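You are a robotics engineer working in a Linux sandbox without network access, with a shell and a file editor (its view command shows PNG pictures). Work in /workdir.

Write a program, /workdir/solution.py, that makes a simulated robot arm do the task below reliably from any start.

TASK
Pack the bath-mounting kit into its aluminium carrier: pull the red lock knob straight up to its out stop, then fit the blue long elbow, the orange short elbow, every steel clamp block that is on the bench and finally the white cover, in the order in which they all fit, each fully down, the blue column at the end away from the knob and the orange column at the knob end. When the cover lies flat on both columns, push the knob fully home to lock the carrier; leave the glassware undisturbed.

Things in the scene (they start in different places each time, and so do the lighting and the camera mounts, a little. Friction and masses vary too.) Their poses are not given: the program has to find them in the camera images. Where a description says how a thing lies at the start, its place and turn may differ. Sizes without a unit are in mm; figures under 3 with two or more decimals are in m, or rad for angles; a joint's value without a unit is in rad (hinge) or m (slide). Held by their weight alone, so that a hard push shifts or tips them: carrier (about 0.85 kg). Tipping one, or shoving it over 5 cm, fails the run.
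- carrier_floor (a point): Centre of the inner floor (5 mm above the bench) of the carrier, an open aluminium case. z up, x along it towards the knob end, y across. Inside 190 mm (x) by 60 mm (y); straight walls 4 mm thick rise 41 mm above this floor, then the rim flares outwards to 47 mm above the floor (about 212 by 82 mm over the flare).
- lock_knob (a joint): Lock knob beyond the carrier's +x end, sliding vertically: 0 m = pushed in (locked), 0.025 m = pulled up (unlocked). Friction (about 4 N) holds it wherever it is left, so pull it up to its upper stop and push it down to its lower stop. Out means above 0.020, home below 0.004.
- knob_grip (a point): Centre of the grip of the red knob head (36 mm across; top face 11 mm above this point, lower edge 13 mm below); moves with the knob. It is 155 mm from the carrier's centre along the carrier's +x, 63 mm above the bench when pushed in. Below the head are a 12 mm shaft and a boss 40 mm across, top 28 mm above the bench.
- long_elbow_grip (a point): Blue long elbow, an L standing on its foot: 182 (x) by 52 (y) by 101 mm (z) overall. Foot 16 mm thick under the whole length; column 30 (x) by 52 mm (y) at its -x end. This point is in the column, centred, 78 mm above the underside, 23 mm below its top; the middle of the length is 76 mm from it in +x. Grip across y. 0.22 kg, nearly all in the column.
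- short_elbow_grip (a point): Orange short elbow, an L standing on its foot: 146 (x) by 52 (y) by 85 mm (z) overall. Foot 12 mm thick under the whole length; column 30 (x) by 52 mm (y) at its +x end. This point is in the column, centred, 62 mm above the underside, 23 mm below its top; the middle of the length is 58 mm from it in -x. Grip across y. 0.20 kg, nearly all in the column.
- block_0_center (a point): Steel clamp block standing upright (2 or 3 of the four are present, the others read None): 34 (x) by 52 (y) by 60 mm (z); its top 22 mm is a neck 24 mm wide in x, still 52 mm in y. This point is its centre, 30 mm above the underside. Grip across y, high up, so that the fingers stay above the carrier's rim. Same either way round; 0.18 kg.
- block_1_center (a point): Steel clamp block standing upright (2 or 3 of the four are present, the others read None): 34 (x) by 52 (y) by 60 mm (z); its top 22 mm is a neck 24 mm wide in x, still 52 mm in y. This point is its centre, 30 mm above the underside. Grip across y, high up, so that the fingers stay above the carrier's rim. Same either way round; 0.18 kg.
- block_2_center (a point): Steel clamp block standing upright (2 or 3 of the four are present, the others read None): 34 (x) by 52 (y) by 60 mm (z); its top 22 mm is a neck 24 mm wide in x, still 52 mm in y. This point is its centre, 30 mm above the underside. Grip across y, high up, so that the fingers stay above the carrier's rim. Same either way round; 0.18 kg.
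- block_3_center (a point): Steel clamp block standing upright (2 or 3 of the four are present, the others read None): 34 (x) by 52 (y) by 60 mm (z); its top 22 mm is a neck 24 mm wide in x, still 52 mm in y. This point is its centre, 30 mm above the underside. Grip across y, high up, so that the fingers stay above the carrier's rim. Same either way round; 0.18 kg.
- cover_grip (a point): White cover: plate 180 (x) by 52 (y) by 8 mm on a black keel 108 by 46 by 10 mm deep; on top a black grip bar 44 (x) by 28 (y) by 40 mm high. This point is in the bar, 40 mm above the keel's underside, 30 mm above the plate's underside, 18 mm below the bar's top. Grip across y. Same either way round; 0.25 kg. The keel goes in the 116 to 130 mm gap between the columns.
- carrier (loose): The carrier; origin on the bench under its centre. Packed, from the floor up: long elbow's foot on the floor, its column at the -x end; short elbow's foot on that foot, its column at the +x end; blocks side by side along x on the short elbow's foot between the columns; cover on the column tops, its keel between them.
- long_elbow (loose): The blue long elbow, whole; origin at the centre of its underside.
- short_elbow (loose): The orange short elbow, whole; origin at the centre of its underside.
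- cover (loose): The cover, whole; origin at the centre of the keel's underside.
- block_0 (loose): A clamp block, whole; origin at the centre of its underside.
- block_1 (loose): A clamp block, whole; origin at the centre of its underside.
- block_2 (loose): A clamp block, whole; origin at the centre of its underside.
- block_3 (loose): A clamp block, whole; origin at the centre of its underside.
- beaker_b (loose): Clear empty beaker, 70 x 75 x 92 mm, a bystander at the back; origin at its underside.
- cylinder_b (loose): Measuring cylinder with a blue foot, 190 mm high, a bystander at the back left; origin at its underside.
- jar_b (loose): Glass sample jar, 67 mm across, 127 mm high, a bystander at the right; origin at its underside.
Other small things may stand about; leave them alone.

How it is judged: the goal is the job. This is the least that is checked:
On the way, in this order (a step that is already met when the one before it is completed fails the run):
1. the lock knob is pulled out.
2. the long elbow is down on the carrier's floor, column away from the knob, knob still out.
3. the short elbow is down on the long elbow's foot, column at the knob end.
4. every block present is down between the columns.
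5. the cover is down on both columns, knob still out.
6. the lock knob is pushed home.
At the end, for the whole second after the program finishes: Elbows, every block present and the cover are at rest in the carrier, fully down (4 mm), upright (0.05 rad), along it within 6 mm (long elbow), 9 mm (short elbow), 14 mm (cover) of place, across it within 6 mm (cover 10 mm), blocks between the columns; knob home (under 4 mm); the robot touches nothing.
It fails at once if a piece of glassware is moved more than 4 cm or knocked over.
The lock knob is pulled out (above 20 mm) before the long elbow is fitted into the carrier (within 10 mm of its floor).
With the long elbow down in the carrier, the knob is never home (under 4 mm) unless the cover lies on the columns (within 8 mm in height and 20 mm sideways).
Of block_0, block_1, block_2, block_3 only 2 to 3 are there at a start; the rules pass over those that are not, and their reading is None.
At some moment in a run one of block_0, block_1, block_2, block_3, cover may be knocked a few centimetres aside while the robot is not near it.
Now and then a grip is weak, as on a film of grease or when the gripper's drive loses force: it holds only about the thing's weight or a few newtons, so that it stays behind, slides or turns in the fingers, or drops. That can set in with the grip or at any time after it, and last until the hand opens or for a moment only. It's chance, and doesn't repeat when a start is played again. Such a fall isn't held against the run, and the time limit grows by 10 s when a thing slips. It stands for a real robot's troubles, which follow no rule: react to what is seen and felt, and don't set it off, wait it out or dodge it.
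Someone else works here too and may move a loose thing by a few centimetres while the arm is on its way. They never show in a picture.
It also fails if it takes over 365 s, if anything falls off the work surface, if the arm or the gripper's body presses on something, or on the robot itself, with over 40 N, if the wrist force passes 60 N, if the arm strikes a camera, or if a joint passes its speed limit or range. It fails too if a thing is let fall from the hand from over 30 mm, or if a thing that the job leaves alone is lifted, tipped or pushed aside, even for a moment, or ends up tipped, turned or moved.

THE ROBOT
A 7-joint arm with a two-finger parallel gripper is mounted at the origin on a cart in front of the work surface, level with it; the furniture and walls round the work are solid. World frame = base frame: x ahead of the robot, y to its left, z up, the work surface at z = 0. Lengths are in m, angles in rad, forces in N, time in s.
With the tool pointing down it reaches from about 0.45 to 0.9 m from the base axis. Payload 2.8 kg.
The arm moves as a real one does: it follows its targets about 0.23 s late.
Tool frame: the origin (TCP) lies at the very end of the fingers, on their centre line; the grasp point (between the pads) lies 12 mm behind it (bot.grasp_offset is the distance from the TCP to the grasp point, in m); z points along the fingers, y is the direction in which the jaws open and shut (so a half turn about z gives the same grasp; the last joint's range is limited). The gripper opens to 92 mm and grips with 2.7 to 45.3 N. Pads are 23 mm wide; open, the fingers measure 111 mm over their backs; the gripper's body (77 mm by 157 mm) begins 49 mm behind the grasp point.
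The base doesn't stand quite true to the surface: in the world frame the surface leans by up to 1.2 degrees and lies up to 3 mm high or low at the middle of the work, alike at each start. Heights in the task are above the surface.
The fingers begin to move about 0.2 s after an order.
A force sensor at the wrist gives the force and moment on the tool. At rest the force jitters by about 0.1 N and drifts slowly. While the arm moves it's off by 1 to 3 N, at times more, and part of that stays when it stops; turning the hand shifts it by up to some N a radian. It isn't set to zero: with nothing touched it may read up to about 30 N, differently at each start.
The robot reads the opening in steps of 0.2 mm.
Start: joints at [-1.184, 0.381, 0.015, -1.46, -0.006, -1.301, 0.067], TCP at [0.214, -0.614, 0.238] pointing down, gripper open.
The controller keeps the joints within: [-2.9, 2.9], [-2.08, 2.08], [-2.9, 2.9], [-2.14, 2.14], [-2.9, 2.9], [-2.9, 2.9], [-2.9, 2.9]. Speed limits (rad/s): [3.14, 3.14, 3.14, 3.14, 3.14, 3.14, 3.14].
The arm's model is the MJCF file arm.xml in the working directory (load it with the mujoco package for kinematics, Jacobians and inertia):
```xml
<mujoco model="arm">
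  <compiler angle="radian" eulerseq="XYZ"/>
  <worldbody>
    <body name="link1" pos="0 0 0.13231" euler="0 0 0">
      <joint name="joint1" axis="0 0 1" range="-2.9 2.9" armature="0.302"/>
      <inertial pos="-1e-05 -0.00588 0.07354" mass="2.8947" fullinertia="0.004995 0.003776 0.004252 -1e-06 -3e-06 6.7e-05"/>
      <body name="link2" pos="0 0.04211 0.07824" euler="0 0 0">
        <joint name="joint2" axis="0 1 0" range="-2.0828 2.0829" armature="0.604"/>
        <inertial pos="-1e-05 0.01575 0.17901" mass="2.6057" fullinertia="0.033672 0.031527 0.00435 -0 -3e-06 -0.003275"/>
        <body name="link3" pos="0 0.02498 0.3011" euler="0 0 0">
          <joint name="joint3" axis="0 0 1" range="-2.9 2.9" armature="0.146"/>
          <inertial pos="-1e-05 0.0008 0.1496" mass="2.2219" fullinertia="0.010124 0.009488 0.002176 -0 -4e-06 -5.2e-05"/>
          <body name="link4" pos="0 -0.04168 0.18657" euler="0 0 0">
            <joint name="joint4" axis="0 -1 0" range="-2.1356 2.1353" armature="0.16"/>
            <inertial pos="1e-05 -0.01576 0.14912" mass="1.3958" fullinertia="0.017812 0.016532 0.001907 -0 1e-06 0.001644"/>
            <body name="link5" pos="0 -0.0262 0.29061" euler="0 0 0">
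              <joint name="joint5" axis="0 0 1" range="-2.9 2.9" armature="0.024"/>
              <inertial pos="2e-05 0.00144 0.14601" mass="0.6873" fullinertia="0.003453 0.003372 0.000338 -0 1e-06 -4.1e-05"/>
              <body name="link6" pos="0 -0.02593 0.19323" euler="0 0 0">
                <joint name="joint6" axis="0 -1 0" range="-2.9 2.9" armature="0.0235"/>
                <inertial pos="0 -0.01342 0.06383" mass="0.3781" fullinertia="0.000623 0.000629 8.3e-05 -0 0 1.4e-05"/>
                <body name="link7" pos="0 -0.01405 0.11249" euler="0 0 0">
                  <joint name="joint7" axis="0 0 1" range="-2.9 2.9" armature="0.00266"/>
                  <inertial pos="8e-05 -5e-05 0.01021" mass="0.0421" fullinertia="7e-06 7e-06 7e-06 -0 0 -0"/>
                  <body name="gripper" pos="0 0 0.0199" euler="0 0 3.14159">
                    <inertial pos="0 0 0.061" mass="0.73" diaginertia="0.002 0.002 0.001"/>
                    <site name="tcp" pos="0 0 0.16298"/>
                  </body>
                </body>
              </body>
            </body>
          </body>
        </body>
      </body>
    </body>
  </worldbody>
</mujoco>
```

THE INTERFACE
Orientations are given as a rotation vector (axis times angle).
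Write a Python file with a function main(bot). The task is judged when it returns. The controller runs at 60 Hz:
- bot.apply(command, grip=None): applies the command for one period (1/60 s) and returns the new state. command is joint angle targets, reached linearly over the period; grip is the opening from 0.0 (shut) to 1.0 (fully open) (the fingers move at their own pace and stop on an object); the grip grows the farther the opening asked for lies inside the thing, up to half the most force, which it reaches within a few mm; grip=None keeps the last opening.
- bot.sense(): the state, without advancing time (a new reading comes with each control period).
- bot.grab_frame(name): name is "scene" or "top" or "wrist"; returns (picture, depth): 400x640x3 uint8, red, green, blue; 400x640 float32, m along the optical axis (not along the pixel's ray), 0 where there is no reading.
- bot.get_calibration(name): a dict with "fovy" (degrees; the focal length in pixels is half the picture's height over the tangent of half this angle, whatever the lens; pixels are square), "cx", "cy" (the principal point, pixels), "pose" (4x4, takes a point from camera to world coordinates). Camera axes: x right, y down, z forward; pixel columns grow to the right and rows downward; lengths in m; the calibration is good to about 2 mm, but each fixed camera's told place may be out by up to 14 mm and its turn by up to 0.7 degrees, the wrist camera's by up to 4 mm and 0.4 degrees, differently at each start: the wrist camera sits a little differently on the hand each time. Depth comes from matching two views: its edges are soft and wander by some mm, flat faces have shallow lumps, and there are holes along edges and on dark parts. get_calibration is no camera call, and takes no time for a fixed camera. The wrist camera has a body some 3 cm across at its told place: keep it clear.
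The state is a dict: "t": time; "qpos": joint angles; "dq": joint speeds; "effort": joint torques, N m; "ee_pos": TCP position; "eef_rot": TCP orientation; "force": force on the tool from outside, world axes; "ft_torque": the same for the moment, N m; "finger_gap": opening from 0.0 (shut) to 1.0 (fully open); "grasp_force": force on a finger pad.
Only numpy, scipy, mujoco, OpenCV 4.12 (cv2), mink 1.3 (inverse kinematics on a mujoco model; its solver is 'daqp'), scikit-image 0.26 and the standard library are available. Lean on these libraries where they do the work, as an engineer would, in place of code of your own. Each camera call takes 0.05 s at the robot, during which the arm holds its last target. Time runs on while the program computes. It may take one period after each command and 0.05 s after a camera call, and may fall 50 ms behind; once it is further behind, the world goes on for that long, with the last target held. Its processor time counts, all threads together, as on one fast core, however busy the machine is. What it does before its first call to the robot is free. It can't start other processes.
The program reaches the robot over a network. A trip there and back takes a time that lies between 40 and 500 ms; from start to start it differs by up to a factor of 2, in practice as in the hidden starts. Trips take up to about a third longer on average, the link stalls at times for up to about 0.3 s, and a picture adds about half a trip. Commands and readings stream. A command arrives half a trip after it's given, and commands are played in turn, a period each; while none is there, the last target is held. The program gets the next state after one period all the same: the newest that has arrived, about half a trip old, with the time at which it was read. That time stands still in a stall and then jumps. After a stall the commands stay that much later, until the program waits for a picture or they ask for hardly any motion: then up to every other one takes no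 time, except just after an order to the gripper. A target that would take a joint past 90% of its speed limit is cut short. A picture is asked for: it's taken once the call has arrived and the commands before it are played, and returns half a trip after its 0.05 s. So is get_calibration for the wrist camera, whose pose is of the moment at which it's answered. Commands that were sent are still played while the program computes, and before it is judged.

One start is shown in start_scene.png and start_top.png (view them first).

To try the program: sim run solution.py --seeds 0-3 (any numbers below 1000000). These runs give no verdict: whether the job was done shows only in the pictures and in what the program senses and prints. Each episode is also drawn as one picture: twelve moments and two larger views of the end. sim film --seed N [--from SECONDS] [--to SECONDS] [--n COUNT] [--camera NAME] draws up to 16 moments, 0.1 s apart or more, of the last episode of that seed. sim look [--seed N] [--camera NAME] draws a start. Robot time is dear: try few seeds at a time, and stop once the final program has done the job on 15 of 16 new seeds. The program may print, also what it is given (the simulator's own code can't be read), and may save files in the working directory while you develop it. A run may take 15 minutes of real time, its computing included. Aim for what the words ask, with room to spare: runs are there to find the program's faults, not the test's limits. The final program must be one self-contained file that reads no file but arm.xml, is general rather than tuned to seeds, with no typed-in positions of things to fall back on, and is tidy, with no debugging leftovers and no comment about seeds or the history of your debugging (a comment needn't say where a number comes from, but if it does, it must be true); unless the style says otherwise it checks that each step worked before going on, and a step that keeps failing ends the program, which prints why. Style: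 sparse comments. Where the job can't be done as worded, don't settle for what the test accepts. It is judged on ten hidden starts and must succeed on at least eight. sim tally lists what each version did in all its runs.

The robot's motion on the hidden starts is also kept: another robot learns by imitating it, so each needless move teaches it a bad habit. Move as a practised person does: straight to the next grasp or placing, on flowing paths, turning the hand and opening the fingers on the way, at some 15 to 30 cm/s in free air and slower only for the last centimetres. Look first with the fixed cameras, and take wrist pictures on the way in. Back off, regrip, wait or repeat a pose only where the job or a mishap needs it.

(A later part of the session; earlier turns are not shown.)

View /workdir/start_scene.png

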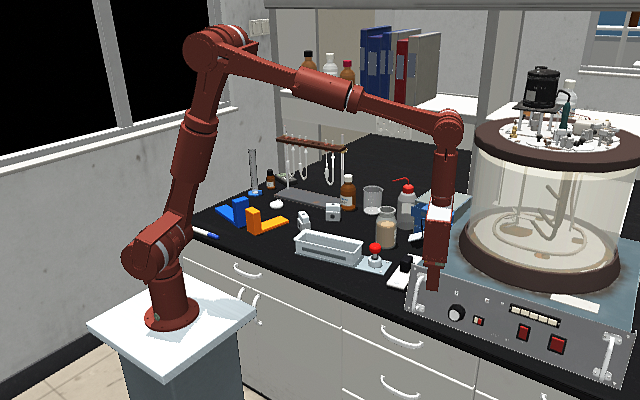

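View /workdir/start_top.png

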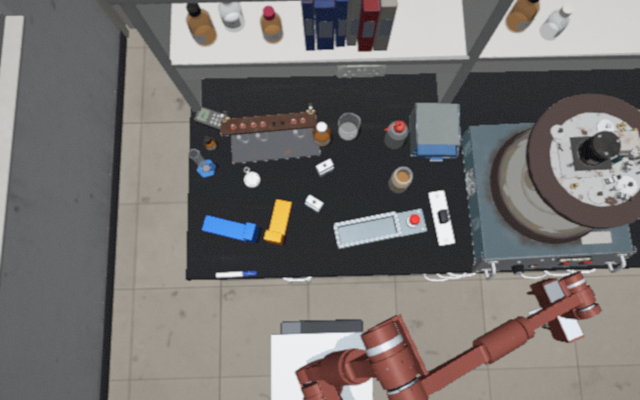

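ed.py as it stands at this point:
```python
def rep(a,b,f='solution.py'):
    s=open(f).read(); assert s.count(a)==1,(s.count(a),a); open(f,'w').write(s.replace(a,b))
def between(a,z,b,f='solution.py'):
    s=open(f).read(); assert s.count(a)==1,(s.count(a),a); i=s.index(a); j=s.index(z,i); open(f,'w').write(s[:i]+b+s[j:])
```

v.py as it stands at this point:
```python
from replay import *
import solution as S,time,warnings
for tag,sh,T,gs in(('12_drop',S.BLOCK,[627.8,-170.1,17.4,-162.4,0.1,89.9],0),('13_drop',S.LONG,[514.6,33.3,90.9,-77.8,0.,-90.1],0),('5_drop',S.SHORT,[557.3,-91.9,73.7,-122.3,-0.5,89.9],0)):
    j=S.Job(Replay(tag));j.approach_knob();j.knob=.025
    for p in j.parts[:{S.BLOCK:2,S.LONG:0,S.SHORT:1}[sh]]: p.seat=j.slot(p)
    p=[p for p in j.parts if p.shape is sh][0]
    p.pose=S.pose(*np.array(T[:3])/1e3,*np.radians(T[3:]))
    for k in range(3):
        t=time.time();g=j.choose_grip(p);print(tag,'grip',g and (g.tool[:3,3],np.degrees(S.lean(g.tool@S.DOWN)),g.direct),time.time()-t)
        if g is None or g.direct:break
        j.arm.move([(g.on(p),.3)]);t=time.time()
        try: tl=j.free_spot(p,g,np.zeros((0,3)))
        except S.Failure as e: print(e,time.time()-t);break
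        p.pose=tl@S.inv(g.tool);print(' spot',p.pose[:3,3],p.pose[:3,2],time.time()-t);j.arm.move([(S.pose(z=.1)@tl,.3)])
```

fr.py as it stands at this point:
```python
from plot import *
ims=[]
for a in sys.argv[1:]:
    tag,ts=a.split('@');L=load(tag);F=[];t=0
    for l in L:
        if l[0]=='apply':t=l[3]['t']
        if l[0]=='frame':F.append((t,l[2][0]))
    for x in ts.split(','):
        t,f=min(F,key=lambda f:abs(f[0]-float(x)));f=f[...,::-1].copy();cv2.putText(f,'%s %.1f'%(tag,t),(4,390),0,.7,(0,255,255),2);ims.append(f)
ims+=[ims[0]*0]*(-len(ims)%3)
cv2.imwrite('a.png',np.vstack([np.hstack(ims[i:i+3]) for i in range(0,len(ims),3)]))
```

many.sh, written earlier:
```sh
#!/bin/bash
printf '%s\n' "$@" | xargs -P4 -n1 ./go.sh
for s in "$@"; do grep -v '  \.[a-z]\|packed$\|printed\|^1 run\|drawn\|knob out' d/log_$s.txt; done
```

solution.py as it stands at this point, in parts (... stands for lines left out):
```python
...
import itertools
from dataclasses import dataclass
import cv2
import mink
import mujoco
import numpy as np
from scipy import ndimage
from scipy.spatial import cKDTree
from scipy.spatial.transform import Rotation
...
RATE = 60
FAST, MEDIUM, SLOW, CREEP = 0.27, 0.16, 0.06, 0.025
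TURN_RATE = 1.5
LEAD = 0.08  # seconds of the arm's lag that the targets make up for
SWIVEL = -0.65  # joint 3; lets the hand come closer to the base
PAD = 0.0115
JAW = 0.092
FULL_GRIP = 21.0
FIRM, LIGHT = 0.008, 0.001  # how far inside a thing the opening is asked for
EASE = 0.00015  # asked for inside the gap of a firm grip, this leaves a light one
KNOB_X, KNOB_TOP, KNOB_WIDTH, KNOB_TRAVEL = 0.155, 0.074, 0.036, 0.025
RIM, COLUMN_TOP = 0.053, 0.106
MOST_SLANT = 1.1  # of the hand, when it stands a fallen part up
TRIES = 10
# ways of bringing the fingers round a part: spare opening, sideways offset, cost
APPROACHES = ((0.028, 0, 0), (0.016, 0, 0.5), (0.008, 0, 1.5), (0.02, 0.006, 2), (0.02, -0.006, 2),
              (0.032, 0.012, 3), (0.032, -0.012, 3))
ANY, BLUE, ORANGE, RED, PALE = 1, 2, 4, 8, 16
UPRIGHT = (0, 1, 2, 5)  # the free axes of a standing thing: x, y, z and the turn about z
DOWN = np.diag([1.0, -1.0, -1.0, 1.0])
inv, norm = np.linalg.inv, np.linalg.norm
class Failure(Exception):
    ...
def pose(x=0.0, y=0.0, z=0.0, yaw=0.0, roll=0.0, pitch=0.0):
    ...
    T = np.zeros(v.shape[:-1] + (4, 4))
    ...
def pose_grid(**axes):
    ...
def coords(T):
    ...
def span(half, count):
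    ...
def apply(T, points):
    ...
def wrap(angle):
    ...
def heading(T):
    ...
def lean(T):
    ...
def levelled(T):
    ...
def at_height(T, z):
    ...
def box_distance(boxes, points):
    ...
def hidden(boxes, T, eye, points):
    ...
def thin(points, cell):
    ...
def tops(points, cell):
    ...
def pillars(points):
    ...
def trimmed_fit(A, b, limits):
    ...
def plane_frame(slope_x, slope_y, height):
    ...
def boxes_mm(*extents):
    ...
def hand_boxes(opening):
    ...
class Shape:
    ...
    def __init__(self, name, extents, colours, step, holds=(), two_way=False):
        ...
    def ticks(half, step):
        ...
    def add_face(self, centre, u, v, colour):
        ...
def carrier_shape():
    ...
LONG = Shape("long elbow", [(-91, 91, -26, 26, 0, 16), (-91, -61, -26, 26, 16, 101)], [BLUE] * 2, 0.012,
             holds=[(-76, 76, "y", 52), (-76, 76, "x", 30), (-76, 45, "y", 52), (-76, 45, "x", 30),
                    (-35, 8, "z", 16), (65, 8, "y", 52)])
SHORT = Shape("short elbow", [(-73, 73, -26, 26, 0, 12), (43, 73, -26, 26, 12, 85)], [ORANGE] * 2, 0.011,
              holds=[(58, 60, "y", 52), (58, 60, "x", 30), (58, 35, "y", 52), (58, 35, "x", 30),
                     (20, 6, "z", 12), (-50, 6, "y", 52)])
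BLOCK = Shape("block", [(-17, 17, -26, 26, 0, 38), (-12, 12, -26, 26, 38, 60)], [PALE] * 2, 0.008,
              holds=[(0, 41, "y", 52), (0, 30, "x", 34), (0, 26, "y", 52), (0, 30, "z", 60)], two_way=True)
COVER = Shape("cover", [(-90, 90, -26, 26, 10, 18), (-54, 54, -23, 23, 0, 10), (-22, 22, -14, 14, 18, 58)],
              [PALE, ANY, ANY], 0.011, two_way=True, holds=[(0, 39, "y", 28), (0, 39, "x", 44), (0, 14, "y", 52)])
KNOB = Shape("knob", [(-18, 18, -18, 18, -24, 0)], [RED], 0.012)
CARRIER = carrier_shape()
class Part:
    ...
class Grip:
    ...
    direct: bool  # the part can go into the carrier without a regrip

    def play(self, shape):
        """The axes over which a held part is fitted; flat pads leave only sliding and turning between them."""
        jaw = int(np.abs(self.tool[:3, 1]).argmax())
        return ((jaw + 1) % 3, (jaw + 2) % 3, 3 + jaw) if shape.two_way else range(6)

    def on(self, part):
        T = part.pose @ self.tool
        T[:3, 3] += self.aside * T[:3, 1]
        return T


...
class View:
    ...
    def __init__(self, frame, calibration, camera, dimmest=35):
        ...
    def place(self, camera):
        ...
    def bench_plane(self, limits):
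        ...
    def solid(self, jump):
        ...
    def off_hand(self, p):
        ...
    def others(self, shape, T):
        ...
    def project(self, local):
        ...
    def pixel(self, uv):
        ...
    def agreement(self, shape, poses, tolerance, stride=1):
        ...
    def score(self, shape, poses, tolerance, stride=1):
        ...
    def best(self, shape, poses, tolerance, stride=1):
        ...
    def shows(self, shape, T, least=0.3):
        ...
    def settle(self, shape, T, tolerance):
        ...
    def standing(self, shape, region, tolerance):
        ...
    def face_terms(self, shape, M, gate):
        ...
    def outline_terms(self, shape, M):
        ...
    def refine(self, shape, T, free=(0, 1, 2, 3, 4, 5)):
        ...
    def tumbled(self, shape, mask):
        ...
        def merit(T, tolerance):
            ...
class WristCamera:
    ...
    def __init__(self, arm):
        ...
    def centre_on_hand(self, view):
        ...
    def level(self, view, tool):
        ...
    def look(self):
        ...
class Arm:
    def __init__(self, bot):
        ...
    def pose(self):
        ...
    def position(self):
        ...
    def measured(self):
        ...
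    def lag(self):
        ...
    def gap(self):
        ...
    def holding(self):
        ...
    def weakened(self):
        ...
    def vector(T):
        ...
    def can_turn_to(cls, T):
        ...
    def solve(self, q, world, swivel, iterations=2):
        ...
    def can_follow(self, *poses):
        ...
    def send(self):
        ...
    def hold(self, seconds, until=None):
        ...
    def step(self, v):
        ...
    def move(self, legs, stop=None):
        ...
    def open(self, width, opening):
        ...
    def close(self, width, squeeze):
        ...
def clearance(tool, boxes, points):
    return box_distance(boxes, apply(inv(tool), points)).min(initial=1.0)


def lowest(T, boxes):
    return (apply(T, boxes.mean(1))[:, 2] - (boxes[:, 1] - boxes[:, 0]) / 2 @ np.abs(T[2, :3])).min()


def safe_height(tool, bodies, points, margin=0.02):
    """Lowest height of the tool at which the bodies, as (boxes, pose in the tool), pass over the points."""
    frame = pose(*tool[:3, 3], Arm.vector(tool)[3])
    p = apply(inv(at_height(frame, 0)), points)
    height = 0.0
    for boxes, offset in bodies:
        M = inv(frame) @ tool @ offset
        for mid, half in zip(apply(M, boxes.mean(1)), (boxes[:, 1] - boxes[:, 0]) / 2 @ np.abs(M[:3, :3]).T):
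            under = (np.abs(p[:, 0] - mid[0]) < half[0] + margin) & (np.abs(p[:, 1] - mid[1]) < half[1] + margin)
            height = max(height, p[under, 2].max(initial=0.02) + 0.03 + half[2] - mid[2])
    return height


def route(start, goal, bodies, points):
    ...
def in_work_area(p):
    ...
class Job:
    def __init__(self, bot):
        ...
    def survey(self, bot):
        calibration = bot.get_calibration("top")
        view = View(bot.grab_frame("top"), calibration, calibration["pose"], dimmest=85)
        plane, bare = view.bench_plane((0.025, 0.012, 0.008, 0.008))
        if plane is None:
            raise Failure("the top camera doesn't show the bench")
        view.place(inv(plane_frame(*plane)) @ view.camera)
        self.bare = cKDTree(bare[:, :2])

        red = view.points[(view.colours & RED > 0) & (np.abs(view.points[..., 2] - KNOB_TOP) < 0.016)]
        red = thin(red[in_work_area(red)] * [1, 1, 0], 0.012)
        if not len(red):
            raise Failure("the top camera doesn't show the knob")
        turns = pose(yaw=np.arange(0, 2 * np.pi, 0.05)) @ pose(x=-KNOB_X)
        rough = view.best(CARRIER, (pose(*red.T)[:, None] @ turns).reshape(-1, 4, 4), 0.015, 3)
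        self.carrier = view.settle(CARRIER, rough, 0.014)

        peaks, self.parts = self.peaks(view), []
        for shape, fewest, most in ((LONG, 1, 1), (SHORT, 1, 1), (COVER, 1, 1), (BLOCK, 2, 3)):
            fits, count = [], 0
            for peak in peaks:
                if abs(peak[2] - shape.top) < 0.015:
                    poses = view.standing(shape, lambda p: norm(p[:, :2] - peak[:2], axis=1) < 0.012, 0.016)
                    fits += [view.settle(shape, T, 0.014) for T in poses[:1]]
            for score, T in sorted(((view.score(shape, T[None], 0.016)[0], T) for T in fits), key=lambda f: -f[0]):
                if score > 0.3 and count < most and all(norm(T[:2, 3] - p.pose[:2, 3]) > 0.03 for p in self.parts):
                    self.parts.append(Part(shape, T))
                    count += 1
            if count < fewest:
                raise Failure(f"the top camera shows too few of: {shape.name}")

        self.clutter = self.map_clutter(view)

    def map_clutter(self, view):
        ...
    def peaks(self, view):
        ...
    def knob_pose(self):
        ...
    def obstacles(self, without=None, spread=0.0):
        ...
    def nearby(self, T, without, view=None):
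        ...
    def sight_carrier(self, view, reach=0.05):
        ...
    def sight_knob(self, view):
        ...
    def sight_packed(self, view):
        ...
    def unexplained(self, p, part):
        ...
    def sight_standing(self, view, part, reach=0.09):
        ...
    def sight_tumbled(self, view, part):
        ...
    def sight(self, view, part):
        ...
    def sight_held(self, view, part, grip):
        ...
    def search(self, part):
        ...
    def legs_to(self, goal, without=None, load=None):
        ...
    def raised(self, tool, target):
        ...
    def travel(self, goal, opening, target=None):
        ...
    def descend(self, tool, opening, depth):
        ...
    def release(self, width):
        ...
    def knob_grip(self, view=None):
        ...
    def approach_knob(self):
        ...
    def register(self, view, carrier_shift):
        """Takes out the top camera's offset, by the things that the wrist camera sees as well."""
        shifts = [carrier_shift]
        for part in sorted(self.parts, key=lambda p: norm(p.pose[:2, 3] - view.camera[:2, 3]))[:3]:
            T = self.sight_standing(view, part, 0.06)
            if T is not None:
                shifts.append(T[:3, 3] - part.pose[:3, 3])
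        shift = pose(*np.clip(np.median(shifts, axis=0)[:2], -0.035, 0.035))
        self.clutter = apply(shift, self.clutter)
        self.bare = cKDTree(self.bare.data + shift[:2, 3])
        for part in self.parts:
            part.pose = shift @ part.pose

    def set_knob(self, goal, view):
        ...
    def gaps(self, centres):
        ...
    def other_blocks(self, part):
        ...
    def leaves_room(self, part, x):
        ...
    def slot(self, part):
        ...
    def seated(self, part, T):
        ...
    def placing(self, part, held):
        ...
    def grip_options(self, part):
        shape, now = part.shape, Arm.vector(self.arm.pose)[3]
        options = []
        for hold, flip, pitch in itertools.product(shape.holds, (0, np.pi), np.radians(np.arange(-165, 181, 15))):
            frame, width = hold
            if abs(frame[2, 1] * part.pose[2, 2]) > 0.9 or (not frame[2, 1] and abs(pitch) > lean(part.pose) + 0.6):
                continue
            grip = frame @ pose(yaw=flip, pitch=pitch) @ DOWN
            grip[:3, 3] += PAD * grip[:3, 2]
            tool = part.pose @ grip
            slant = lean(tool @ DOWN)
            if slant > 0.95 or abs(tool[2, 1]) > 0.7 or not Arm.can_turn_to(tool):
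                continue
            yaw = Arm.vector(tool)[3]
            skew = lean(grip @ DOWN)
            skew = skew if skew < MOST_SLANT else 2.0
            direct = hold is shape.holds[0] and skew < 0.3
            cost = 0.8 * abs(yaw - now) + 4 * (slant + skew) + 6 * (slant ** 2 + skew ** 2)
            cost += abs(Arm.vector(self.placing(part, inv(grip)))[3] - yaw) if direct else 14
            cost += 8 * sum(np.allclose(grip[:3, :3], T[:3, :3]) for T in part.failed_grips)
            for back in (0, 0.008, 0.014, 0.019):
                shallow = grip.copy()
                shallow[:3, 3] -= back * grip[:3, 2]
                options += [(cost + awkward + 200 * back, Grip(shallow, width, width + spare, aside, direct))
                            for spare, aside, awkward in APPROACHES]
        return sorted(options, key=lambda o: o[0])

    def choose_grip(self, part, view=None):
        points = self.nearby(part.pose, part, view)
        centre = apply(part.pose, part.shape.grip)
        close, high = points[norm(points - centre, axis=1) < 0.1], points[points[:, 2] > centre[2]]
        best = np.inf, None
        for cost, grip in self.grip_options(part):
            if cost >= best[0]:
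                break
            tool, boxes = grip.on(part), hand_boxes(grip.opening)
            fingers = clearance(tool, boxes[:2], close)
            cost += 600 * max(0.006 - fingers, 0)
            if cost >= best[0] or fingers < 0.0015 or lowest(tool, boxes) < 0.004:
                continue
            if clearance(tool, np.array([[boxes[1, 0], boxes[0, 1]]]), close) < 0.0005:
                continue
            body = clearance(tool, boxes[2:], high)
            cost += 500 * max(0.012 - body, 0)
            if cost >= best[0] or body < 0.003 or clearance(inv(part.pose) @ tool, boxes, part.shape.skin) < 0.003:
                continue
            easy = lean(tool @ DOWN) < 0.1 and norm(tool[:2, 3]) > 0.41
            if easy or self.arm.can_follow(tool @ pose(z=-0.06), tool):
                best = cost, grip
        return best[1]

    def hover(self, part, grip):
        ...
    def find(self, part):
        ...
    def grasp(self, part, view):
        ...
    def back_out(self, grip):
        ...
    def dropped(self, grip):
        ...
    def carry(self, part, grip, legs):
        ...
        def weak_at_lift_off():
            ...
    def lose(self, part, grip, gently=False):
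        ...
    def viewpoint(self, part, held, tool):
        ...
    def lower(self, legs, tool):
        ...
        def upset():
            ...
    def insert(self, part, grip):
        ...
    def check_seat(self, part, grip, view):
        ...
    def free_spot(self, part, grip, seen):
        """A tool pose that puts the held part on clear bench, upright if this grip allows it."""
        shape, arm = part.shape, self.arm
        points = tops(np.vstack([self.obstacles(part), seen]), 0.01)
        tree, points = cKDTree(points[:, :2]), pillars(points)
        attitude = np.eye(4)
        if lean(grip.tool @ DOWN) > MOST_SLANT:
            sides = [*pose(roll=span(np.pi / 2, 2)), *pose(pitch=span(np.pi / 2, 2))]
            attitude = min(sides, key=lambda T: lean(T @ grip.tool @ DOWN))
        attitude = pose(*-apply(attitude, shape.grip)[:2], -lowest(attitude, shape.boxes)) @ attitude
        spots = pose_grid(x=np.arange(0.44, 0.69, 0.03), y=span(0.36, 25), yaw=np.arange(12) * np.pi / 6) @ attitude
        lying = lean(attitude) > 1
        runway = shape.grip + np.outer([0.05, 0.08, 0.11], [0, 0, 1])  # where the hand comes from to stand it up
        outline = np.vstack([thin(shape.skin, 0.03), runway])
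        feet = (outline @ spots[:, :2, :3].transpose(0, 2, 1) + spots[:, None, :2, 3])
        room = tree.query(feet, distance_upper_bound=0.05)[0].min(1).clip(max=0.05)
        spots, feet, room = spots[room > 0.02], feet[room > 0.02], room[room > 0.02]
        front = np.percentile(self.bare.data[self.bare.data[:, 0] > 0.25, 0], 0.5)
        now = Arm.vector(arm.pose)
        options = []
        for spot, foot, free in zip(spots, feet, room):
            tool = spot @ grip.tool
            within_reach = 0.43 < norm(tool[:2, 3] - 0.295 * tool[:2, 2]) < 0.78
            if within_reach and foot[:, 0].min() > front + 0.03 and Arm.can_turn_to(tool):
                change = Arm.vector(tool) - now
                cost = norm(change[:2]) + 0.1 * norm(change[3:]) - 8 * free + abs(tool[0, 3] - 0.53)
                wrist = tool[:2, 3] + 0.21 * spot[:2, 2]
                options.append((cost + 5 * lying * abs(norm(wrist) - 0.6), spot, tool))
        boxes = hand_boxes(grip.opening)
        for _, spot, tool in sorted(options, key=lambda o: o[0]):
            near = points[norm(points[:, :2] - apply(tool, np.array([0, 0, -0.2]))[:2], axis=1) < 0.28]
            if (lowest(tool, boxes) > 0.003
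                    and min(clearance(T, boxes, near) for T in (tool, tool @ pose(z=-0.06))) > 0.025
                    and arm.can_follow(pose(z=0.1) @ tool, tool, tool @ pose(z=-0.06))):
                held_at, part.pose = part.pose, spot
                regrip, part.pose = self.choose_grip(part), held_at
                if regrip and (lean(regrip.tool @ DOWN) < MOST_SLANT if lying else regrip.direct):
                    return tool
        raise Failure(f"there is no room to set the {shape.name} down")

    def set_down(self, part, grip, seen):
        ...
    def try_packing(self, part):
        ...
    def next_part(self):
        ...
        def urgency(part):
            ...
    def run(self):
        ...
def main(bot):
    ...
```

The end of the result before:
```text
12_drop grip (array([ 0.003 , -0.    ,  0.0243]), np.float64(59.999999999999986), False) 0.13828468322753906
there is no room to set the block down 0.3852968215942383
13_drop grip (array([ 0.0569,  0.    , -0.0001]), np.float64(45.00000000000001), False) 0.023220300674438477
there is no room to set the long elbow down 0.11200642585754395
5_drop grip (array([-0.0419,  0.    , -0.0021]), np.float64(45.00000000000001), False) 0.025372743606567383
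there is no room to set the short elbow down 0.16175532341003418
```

```bash
cd /workdir; sed -n '/def free_spot/,/def set_down/p' solution.py; cp solution.py /tmp/keep.py; python - <<'E'
from ed import *
rep("        boxes = hand_boxes(grip.opening)\n        for _, spot","        print('spots',len(spots),'opts',len(options),'front',front,[round(lowest(o[2],hand_boxes(grip.opening)),3) for o in options[:1]])\n        boxes = hand_boxes(grip.opening)\n        for _, spot")
E
python v.py; cp /tmp/keep.py solution.py
```

```text
    def free_spot(self, part, grip, seen):
        """A tool pose that puts the held part on clear bench, upright if this grip allows it."""
        shape, arm = part.shape, self.arm
        points = tops(np.vstack([self.obstacles(part), seen]), 0.01)
        tree, points = cKDTree(points[:, :2]), pillars(points)
        attitude = np.eye(4)
        if lean(grip.tool @ DOWN) > MOST_SLANT:
            sides = [*pose(roll=span(np.pi / 2, 2)), *pose(pitch=span(np.pi / 2, 2))]
            attitude = min(sides, key=lambda T: lean(T @ grip.tool @ DOWN))
        attitude = pose(*-apply(attitude, shape.grip)[:2], -lowest(attitude, shape.boxes)) @ attitude
        spots = pose_grid(x=np.arange(0.44, 0.69, 0.03), y=span(0.36, 25), yaw=np.arange(12) * np.pi / 6) @ attitude
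        lying = lean(attitude) > 1
        runway = shape.grip + np.outer([0.05, 0.08, 0.11], [0, 0, 1])  # where the hand comes from to stand it up
        outline = np.vstack([thin(shape.skin, 0.03), runway])
        feet = (outline @ spots[:, :2, :3].transpose(0, 2, 1) + spots[:, None, :2, 3])
        room = tree.query(feet, distance_upper_bound=0.05)[0].min(1).clip(max=0.05)
        spots, feet, room = spots[room > 0.02], feet[room > 0.02], room[room > 0.02]
        front = np.percentile(self.bare.data[self.bare.data[:, 0] > 0.25, 0], 0.5)
        now = Arm.vector(arm.pose)
        options = []
        for spot, foot, free in zip(spots, feet, room):
            tool = spot @ grip.tool
            within_reach = 0.43 < norm(tool[:2, 3] - 0.295 * tool[:2, 2]) < 0.78
            if within_reach and foot[:, 0].min() > front + 0.03 and Arm.can_turn_to(tool):
                change = Arm.vector(tool) - now
                cost = norm(change[:2]) + 0.1 * norm(change[3:]) - 8 * free + abs(tool[0, 3] - 0.53)
                wrist = tool[:2, 3] + 0.21 * spot[:2, 2]
                options.append((cost + 5 * lying * abs(norm(wrist) - 0.6), spot, tool))
        boxes = hand_boxes(grip.opening)
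        for _, spot, tool in sorted(options, key=lambda o: o[0]):
            near = points[norm(points[:, :2] - apply(tool, np.array([0, 0, -0.2]))[:2], axis=1) < 0.28]
            if (lowest(tool, boxes) > 0.003
                    and min(clearance(T, boxes, near) for T in (tool, tool @ pose(z=-0.06))) > 0.025
                    and arm.can_follow(pose(z=0.1) @ tool, tool, tool @ pose(z=-0.06))):
                held_at, part.pose = part.pose, spot
                regrip, part.pose = self.choose_grip(part), held_at
                if regrip and (lean(regrip.tool @ DOWN) < MOST_SLANT if lying else regrip.direct):
                    return tool
        raise Failure(f"there is no room to set the {shape.name} down")

    def set_down(self, part, grip, seen):
12_drop grip (array([ 0.003 , -0.    ,  0.0243]), np.float64(59.999999999999986), False) 0.12779545783996582
spots 1494 opts 774 front 0.33955511175507974 [np.float64(0.001)]
there is no room to set the block down 0.3824193477630615
13_drop grip (array([ 0.0569,  0.    , -0.0001]), np.float64(45.00000000000001), False) 0.023076295852661133
spots 386 opts 185 front 0.33904533841108275 [np.float64(-0.009)]
there is no room to set the long elbow down 0.11176276206970215
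5_drop grip (array([-0.0419,  0.    , -0.0021]), np.float64(45.00000000000001), False) 0.025788068771362305
spots 670 opts 317 front 0.33506222669983243 [np.float64(-0.011)]
there is no room to set the short elbow down 0.16472816467285156
```

```bash
cd /workdir; python - <<'E'
from ed import *
between("        attitude = np.eye(4)\n","        spots = pose_grid","        attitude = grip.attitude(shape)\n")
rep('''    def on(self, part):''','''    def attitude(self, shape):
        """How this grip can put the part on the bench: upright, failing that on a side; else None."""
        sides = [*pose(roll=span(np.pi / 2, 2)), *pose(pitch=span(np.pi / 2, 2))]
        for T in [pose()] + sorted(sides, key=lambda T: lean(T @ self.tool @ DOWN)):
            T = pose(*-apply(T, shape.grip)[:2], -lowest(T, shape.boxes)) @ T
            stable = lean(T) == 0 or apply(T, shape.grip)[2] < 0.03
            if stable and can_set_down(T @ self.tool):
                return T
        return None

    def on(self, part):''')
rep("def safe_height(",'''def can_set_down(tool):
    return lean(tool @ DOWN) < 1.1 and lowest(tool, hand_boxes(JAW)) > 0.005


def safe_height(''')
rep("MOST_SLANT = 1.1  # of the hand, when it stands a fallen part up\n","")
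rep('''            skew = lean(grip @ DOWN)
            skew = skew if skew < MOST_SLANT else 2.0
''','''            skew = lean(grip @ DOWN) if can_set_down(grip) else 2.0
''')
rep("(lean(regrip.tool @ DOWN) < MOST_SLANT if lying","(can_set_down(regrip.tool) if lying")
rep('''            if (lowest(tool, boxes) > 0.003
                    and min(''','''            if (min(''')
rep("            easy = lean(tool","            if grip.attitude(part.shape) is None:\n                continue\n            easy = lean(tool")
rep("feet = (outline @ spots[:, :2, :3].transpose(0, 2, 1) + spots[:, None, :2, 3])","feet = outline @ spots[:, :2, :3].transpose(0, 2, 1) + spots[:, None, :2, 3]")
rep("        front = np.percentile(self.bare.data[self.bare.data[:, 0] > 0.25, 0], 0.5)\n","")
rep("> front + 0.03","> self.front_edge + 0.03")
rep("self.bare = cKDTree(bare[:, :2])","self.front_edge = np.percentile(bare[:, 0], 0.5)")
rep("self.bare = cKDTree(self.bare.data + shift[:2, 3])","self.front_edge += shift[0, 3]")
E
python v.py; ./many.sh 20 21 22 23 24 25 26 27
```

```text
12_drop grip (array([0.0115, 0.    , 0.03  ]), np.float64(90.0), False) 0.20046257972717285
 spot [ 0.6105 -0.1445  0.017 ] [-0.5   -0.866  0.   ] 0.23699331283569336
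12_drop grip (array([0.003 , 0.    , 0.0393]), np.float64(59.999999999999986), np.False_) 0.14990448951721191
 spot [ 0.62 -0.18 -0.  ] [-0. -0.  1.] 0.12984418869018555
12_drop grip (array([0.    , 0.    , 0.0295]), np.float64(0.0), np.True_) 0.011207818984985352
13_drop grip (array([-0.079 ,  0.    ,  0.0742]), np.float64(59.999999999999986), np.False_) 0.03938627243041992
 spot [ 0.56   0.074 -0.   ] [0. 0. 1.] 0.09206676483154297
13_drop grip (array([-0.076 ,  0.    ,  0.0645]), np.float64(0.0), np.True_) 0.014371871948242188
5_drop grip (array([-0.0385,  0.    ,  0.006 ]), np.float64(89.99999999999999), False) 0.030027151107788086
 spot [ 0.56  -0.248  0.073] [-0.5   -0.866  0.   ] 0.14925360679626465
5_drop grip (array([0.061 , 0.    , 0.0333]), np.float64(59.999999999999986), False) 0.050168514251708984
 spot [0.53  0.208 0.   ] [-0. -0.  1.] 0.1565535068511963
5_drop grip (array([0.058 , 0.    , 0.0485]), np.float64(0.0), np.True_) 0.01328277587890625
seed 20: ran (73.38 s, 0.48 s of it while the program computed)
  peaks (forces smoothed over 0.04 s; joint_speed as a share of its limit): {'wrist_N': 8.49, 'joint_speed': 0.67}; upsets: ['long_elbow was moved 26 mm at 9.0 s']
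     71.7 knob home: the kit is packed and locked
seed 21: ran (73.55 s, 0.42 s of it while the program computed)
  peaks (forces smoothed over 0.04 s; joint_speed as a share of its limit): {'wrist_N': 12.13, 'joint_speed': 0.56}; upsets: ['block_0 knocked at 47.5 s']
     71.8 knob home: the kit is packed and locked
seed 22: ran (64.43 s, 0.38 s of it while the program computed)
  peaks (forces smoothed over 0.04 s; joint_speed as a share of its limit): {'wrist_N': 13.91, 'joint_speed': 0.62}
     41.3 GRIP block [ -3.    0.   29.9 180.    0.  -15. ] 0.08 0 True
     62.8 knob home: the kit is packed and locked
seed 23: ran (74.98 s, 0.67 s of it while the program computed)
  peaks (forces smoothed over 0.04 s; joint_speed as a share of its limit): {'wrist_N': 8.98, 'joint_speed': 0.62}; upsets: ['long_elbow was moved 27 mm at 1.6 s', 'cover knocked at 34.0 s']
     12.4 GRIP long elbow [-76.    0.   78.5  90.    0.    0. ] 0.046 0 False
     50.9 GRIP block [ -3.    0.   29.9 180.    0.  -15. ] 0.08 0 True
     73.4 knob home: the kit is packed and locked
seed 24: ran (125.08 s, 1.53 s of it while the program computed)
  peaks (forces smoothed over 0.04 s; joint_speed as a share of its limit): {'wrist_N': 15.5, 'joint_speed': 0.49}; upsets: ['long_elbow was moved 35 mm at 8.2 s', 'block_2 knocked at 50.3 s']
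     41.2 GRIP block [  0.    0.   29.5 180.    0.    0. ] 0.084 -0.012 True
     41.5 the grip on the block feels weak; gripping it again
     54.7 a packed block has been knocked out of place
     54.7 setting the block down for a fresh grip
     64.1 a packed block has been knocked out of place
     64.1 setting the block down for a fresh grip
    100.3 GRIP cover [ 0.   0.  35.5 90.   0.   0. ] 0.064 0.006 False
    110.9 the grip on the cover feels weak; gripping it again
    123.5 knob home: the kit is packed and locked
seed 25: ran (79.22 s, 0.62 s of it while the program computed)
  peaks (forces smoothed over 0.04 s; joint_speed as a share of its limit): {'wrist_N': 10.77, 'joint_speed': 0.56}
     23.6 GRIP short elbow [ 58.    0.   48.5 180.    0.    0. ] 0.072 -0.006 True
     44.0 GRIP block [ 0.   0.  29.5 -0.   0.   0. ] 0.084 -0.012 True
     55.4 GRIP block [  0.    0.   37.5 180.    0.    0. ] 0.084 0.012 True
     77.4 knob home: the kit is packed and locked
seed 26: ran (64.68 s, 0.35 s of it while the program computed)
  peaks (forces smoothed over 0.04 s; joint_speed as a share of its limit): {'wrist_N': 12.49, 'joint_speed': 0.6}; upsets: ['block_1 knocked at 58.3 s']
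     63.0 knob home: the kit is packed and locked
seed 27: ran (77.87 s, 0.62 s of it while the program computed)
  peaks (forces smoothed over 0.04 s; joint_speed as a share of its limit): {'wrist_N': 15.98, 'joint_speed': 0.65}; upsets: ['long_elbow was moved 32 mm at 8.3 s']
     43.5 GRIP block [  3.    0.   29.9  -0.    0.  -15. ] 0.08 0 True
     76.1 knob home: the kit is packed and locked
```

```bash
cd /workdir; sed -n '/ 3[0-9]\.[0-9] /,$p' d/log_24.txt; tail -14 d/log_26.txt; python fr.py 23@9.5,12 24@54.7,64.1,97,99 26@55,59,63
```

View /workdir/a.png

```text
     31.9   .grip block [  0.    0.   29.5 180.    0.    0. ] 0.08 0 True
     34.0   .carrier True [ 494.9 -140.9   -0.5  -90.5] 0.33/0.01
     34.0   .packed True [ 1.4 -0.8] 0.00/0.00 [20.  -0.3] 0.78/0.03
     34.0   .held [ 0.6 -0.   0.5 -0.   0.  -0.3] 0.88/0.03
     37.4   .seat block [ -37.8    0.6   34.1 -179.9   -0.1   -0.7] 0.87/0.04
     37.4 block packed
     39.2   .sight block True [594.3 -30.2   0.  102.    0.    0. ] 0.87/0.02
     41.2 GRIP block [  0.    0.   29.5 180.    0.    0. ] 0.084 -0.012 True
     41.5 the grip on the block feels weak; gripping it again
     44.9   .carrier True [ 494.9 -141.4    0.1  -90.1] 0.33/0.01
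     44.9   .packed True [-0.3  1. ] 0.02/0.00 [19.2  0. ] 0.73/0.02 [-39.6   1.7] 0.57/0.05
     44.9   .held [ 0.2 -0.   0.6  0.   0.  -0.3] 0.89/0.01
     48.3   .seat block [  -0.3    0.6   33.6 -179.8   -0.1   -0.5] 0.87/0.04
     48.3 block packed
     50.7   .sight block True [653.3  47.1  -0.2  46.4   0.    0. ] 0.88/0.00
     52.6   .grip block [  0.    0.   29.5 180.    0.    0. ] 0.08 0 True
     54.7   .carrier True [ 494.4 -142.4   -0.1  -90.2] 0.26/0.00
     54.7 a packed block has been knocked out of place
     54.7   .packed False [-0.8  0.7] 0.14/0.01 [19.2  0.3] 0.49/0.03 [-24.9   4.1] 0.77/0.04
     54.7   .held [-0.1 -0.   0.9 -0.   0.  -0.4] 0.90/0.00
     54.7 setting the block down for a fresh grip
     56.6   .held [ 0.4 -0.   0.1 -0.   0.  -0.4] 0.89/0.01
     60.5   .sight block True [ 498.4 -152.    33.3   90.1   -0.6   -1.2] 0.83/0.05
     62.5   .grip block [  0.    0.   29.5 180.    0.    0. ] 0.08 0 True
     64.1   .carrier True [ 495.1 -142.8   -0.1  -89.9] 0.35/0.00
     64.1 a packed block has been knocked out of place
     64.1   .packed False [-0.8 -1.2] 0.03/0.01 [18.2 -1.2] 0.61/0.05
     64.1   .held [-1.   0.   0.6 -0.   0.   0.7] 0.88/0.01
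     64.1 setting the block down for a fresh grip
     66.5   .held [-0.1 -0.  -0.1 -0.   0.   0.1] 0.90/0.01
     70.5   .sight block True [ 499.6 -116.7   33.5   88.8   -0.4   -2. ] 0.85/0.01
     72.6   .grip block [  0.    0.   29.5 180.    0.    0. ] 0.08 0 True
     74.0   .carrier True [ 495.3 -141.7    0.5  -90.2] 0.34/0.00
     74.0   .packed True [0.6 0.3] 0.01/0.00 [19.8 -1. ] 0.80/0.01
     74.0   .held [-2.   0.   0.4 -0.   0.   1.8] 0.86/0.02
     77.0   .seat block [ -38.4   -0.    33.2 -179.9    0.     0.6] 0.87/0.04
     77.0 block packed
     78.8   .sight block True [530.6  29.6  -0.1  90.    0.    0. ] 0.89/0.00
     80.7   .grip block [  0.    0.   29.5 180.    0.    0. ] 0.08 0 True
     82.6   .carrier True [ 495.2 -142.5   -0.1  -90. ] 0.35/0.00
     82.6   .packed True [-0.2 -1. ] 0.05/0.01 [19.1 -1.4] 0.76/0.03 [-39.1   1.4] 0.67/0.08
     82.6   .held [-0.   0.   0.7 -0.   0.  -0.3] 0.84/0.04
     85.9   .seat block [   0.2   -0.    34.  -180.     0.    -0.2] 0.87/0.04
     85.9 block packed
     88.0   .sight block True [530.4 119.9   0.   89.6   0.    0. ] 0.89/0.00
     90.0   .grip block [  0.    0.   29.5 180.    0.    0. ] 0.08 0 True
     92.3   .carrier True [ 495.3 -143.1   -0.2  -90.2] 0.33/0.00
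     92.3   .packed True [-1.  -0.7] 0.05/0.00 [19.2 -2. ] 0.43/0.07 [-39.3   2. ] 0.44/0.08 [0.2 1. ] 0.75/0.12
     92.3   .held [ 0.2 -0.   0.5 -0.   0.  -0.5] 0.86/0.04
     95.6   .seat block [ 39.8   0.2  33.5 180.   -0.1  -0.1] 0.43/0.00
     95.6 block packed
     98.0   .sight cover True [ 533.8 -427.2    0.1  152.9    0.     0. ] 0.84/0.02
    100.3 GRIP cover [ 0.   0.  35.5 90.   0.   0. ] 0.064 0.006 False
    104.1   .held [-0.   0.8  0.9  0.   0.7 -0. ] 0.71/0.08
    108.5   .sight cover True [529.9  60.8   0.3 150.2   0.    0. ] 0.82/0.04
    110.5   .grip cover [  0.    0.   27.5 180.    0.    0. ] 0.056 0 True
    110.9 the grip on the cover feels weak; gripping it again
    114.8   .carrier True [ 495.3 -143.3   -0.2  -90.3] 0.29/0.00
    114.8   .packed True [-0.5 -0.5] 0.24/0.00 [18.8 -0.9] 0.33/0.03 [-39.4   0.6] 0.73/0.04 [0.3 1.1] 0.80/0.06 [40.5  0.9] 0.78/0.05
    114.8   .held [ 1.   0.  -0.1 -0.   0.   0.3] 0.55/0.01
    117.4   .seat cover [  -0.3    0.7   96.6 -179.9   -0.     0.2] 0.56/0.00
    117.4 cover packed
    119.2   .carrier True [ 495.3 -142.3   -0.   -89.6] 0.23/0.00
    119.2   .knob True 25.3
    119.2   .packed True [-0.5 -0.5] 0.00/0.00 [19.   1.3] 0.23/0.05 [0.9 1. ] 0.06/0.00 [-39.4   0.6] 0.00/0.00 [0.3 1.1] 0.00/0.00 [40.5  0.9] 0.00/0.00
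    122.6   .knob True 0.9
    123.5 knob home: the kit is packed and locked
seed 24 drawn, picture: /workdir/pics/film_42_24.png
1 run
     49.2   .sight cover True [442.1 366.6  -0.3 123.6   0.    0. ] 0.88/0.05
     51.2   .grip cover [ 0.   0.  27.5 -0.   0.   0. ] 0.056 0 True
     54.3   .carrier True [ 396.4 -158.2    0.2  -85.9] 0.17/0.00
     54.3   .packed True [0.4 1.2] 0.14/0.01 [17.9 -0.1] 0.06/0.01 [-27.2   0.1] 0.49/0.01 [25.1 -0.2] 0.48/0.01
     54.3   .held [ 1.6  0.   0.1 -0.   0.  -0.1] 0.63/0.04
     56.8   .seat cover [   0.7    0.3   95.9 -180.    -0.    -0.1] 0.63/0.03
     56.8 cover packed
     58.6   .carrier True [ 397.5 -158.5   -0.1  -85.8] 0.22/0.00
     58.6   .knob True 25.1
     58.6   .packed True [0.4 1.2] 0.00/0.00 [18.6 -0.7] 0.00/0.00 [-1.2 -0.2] 0.33/0.00 [-27.2   0.1] 0.00/0.00 [25.1 -0.2] 0.00/0.00
     62.1   .knob True 0.6
     63.0 knob home: the kit is packed and locked
seed 26 drawn, picture: /workdir/pics/film_44_26.png
1 run
```

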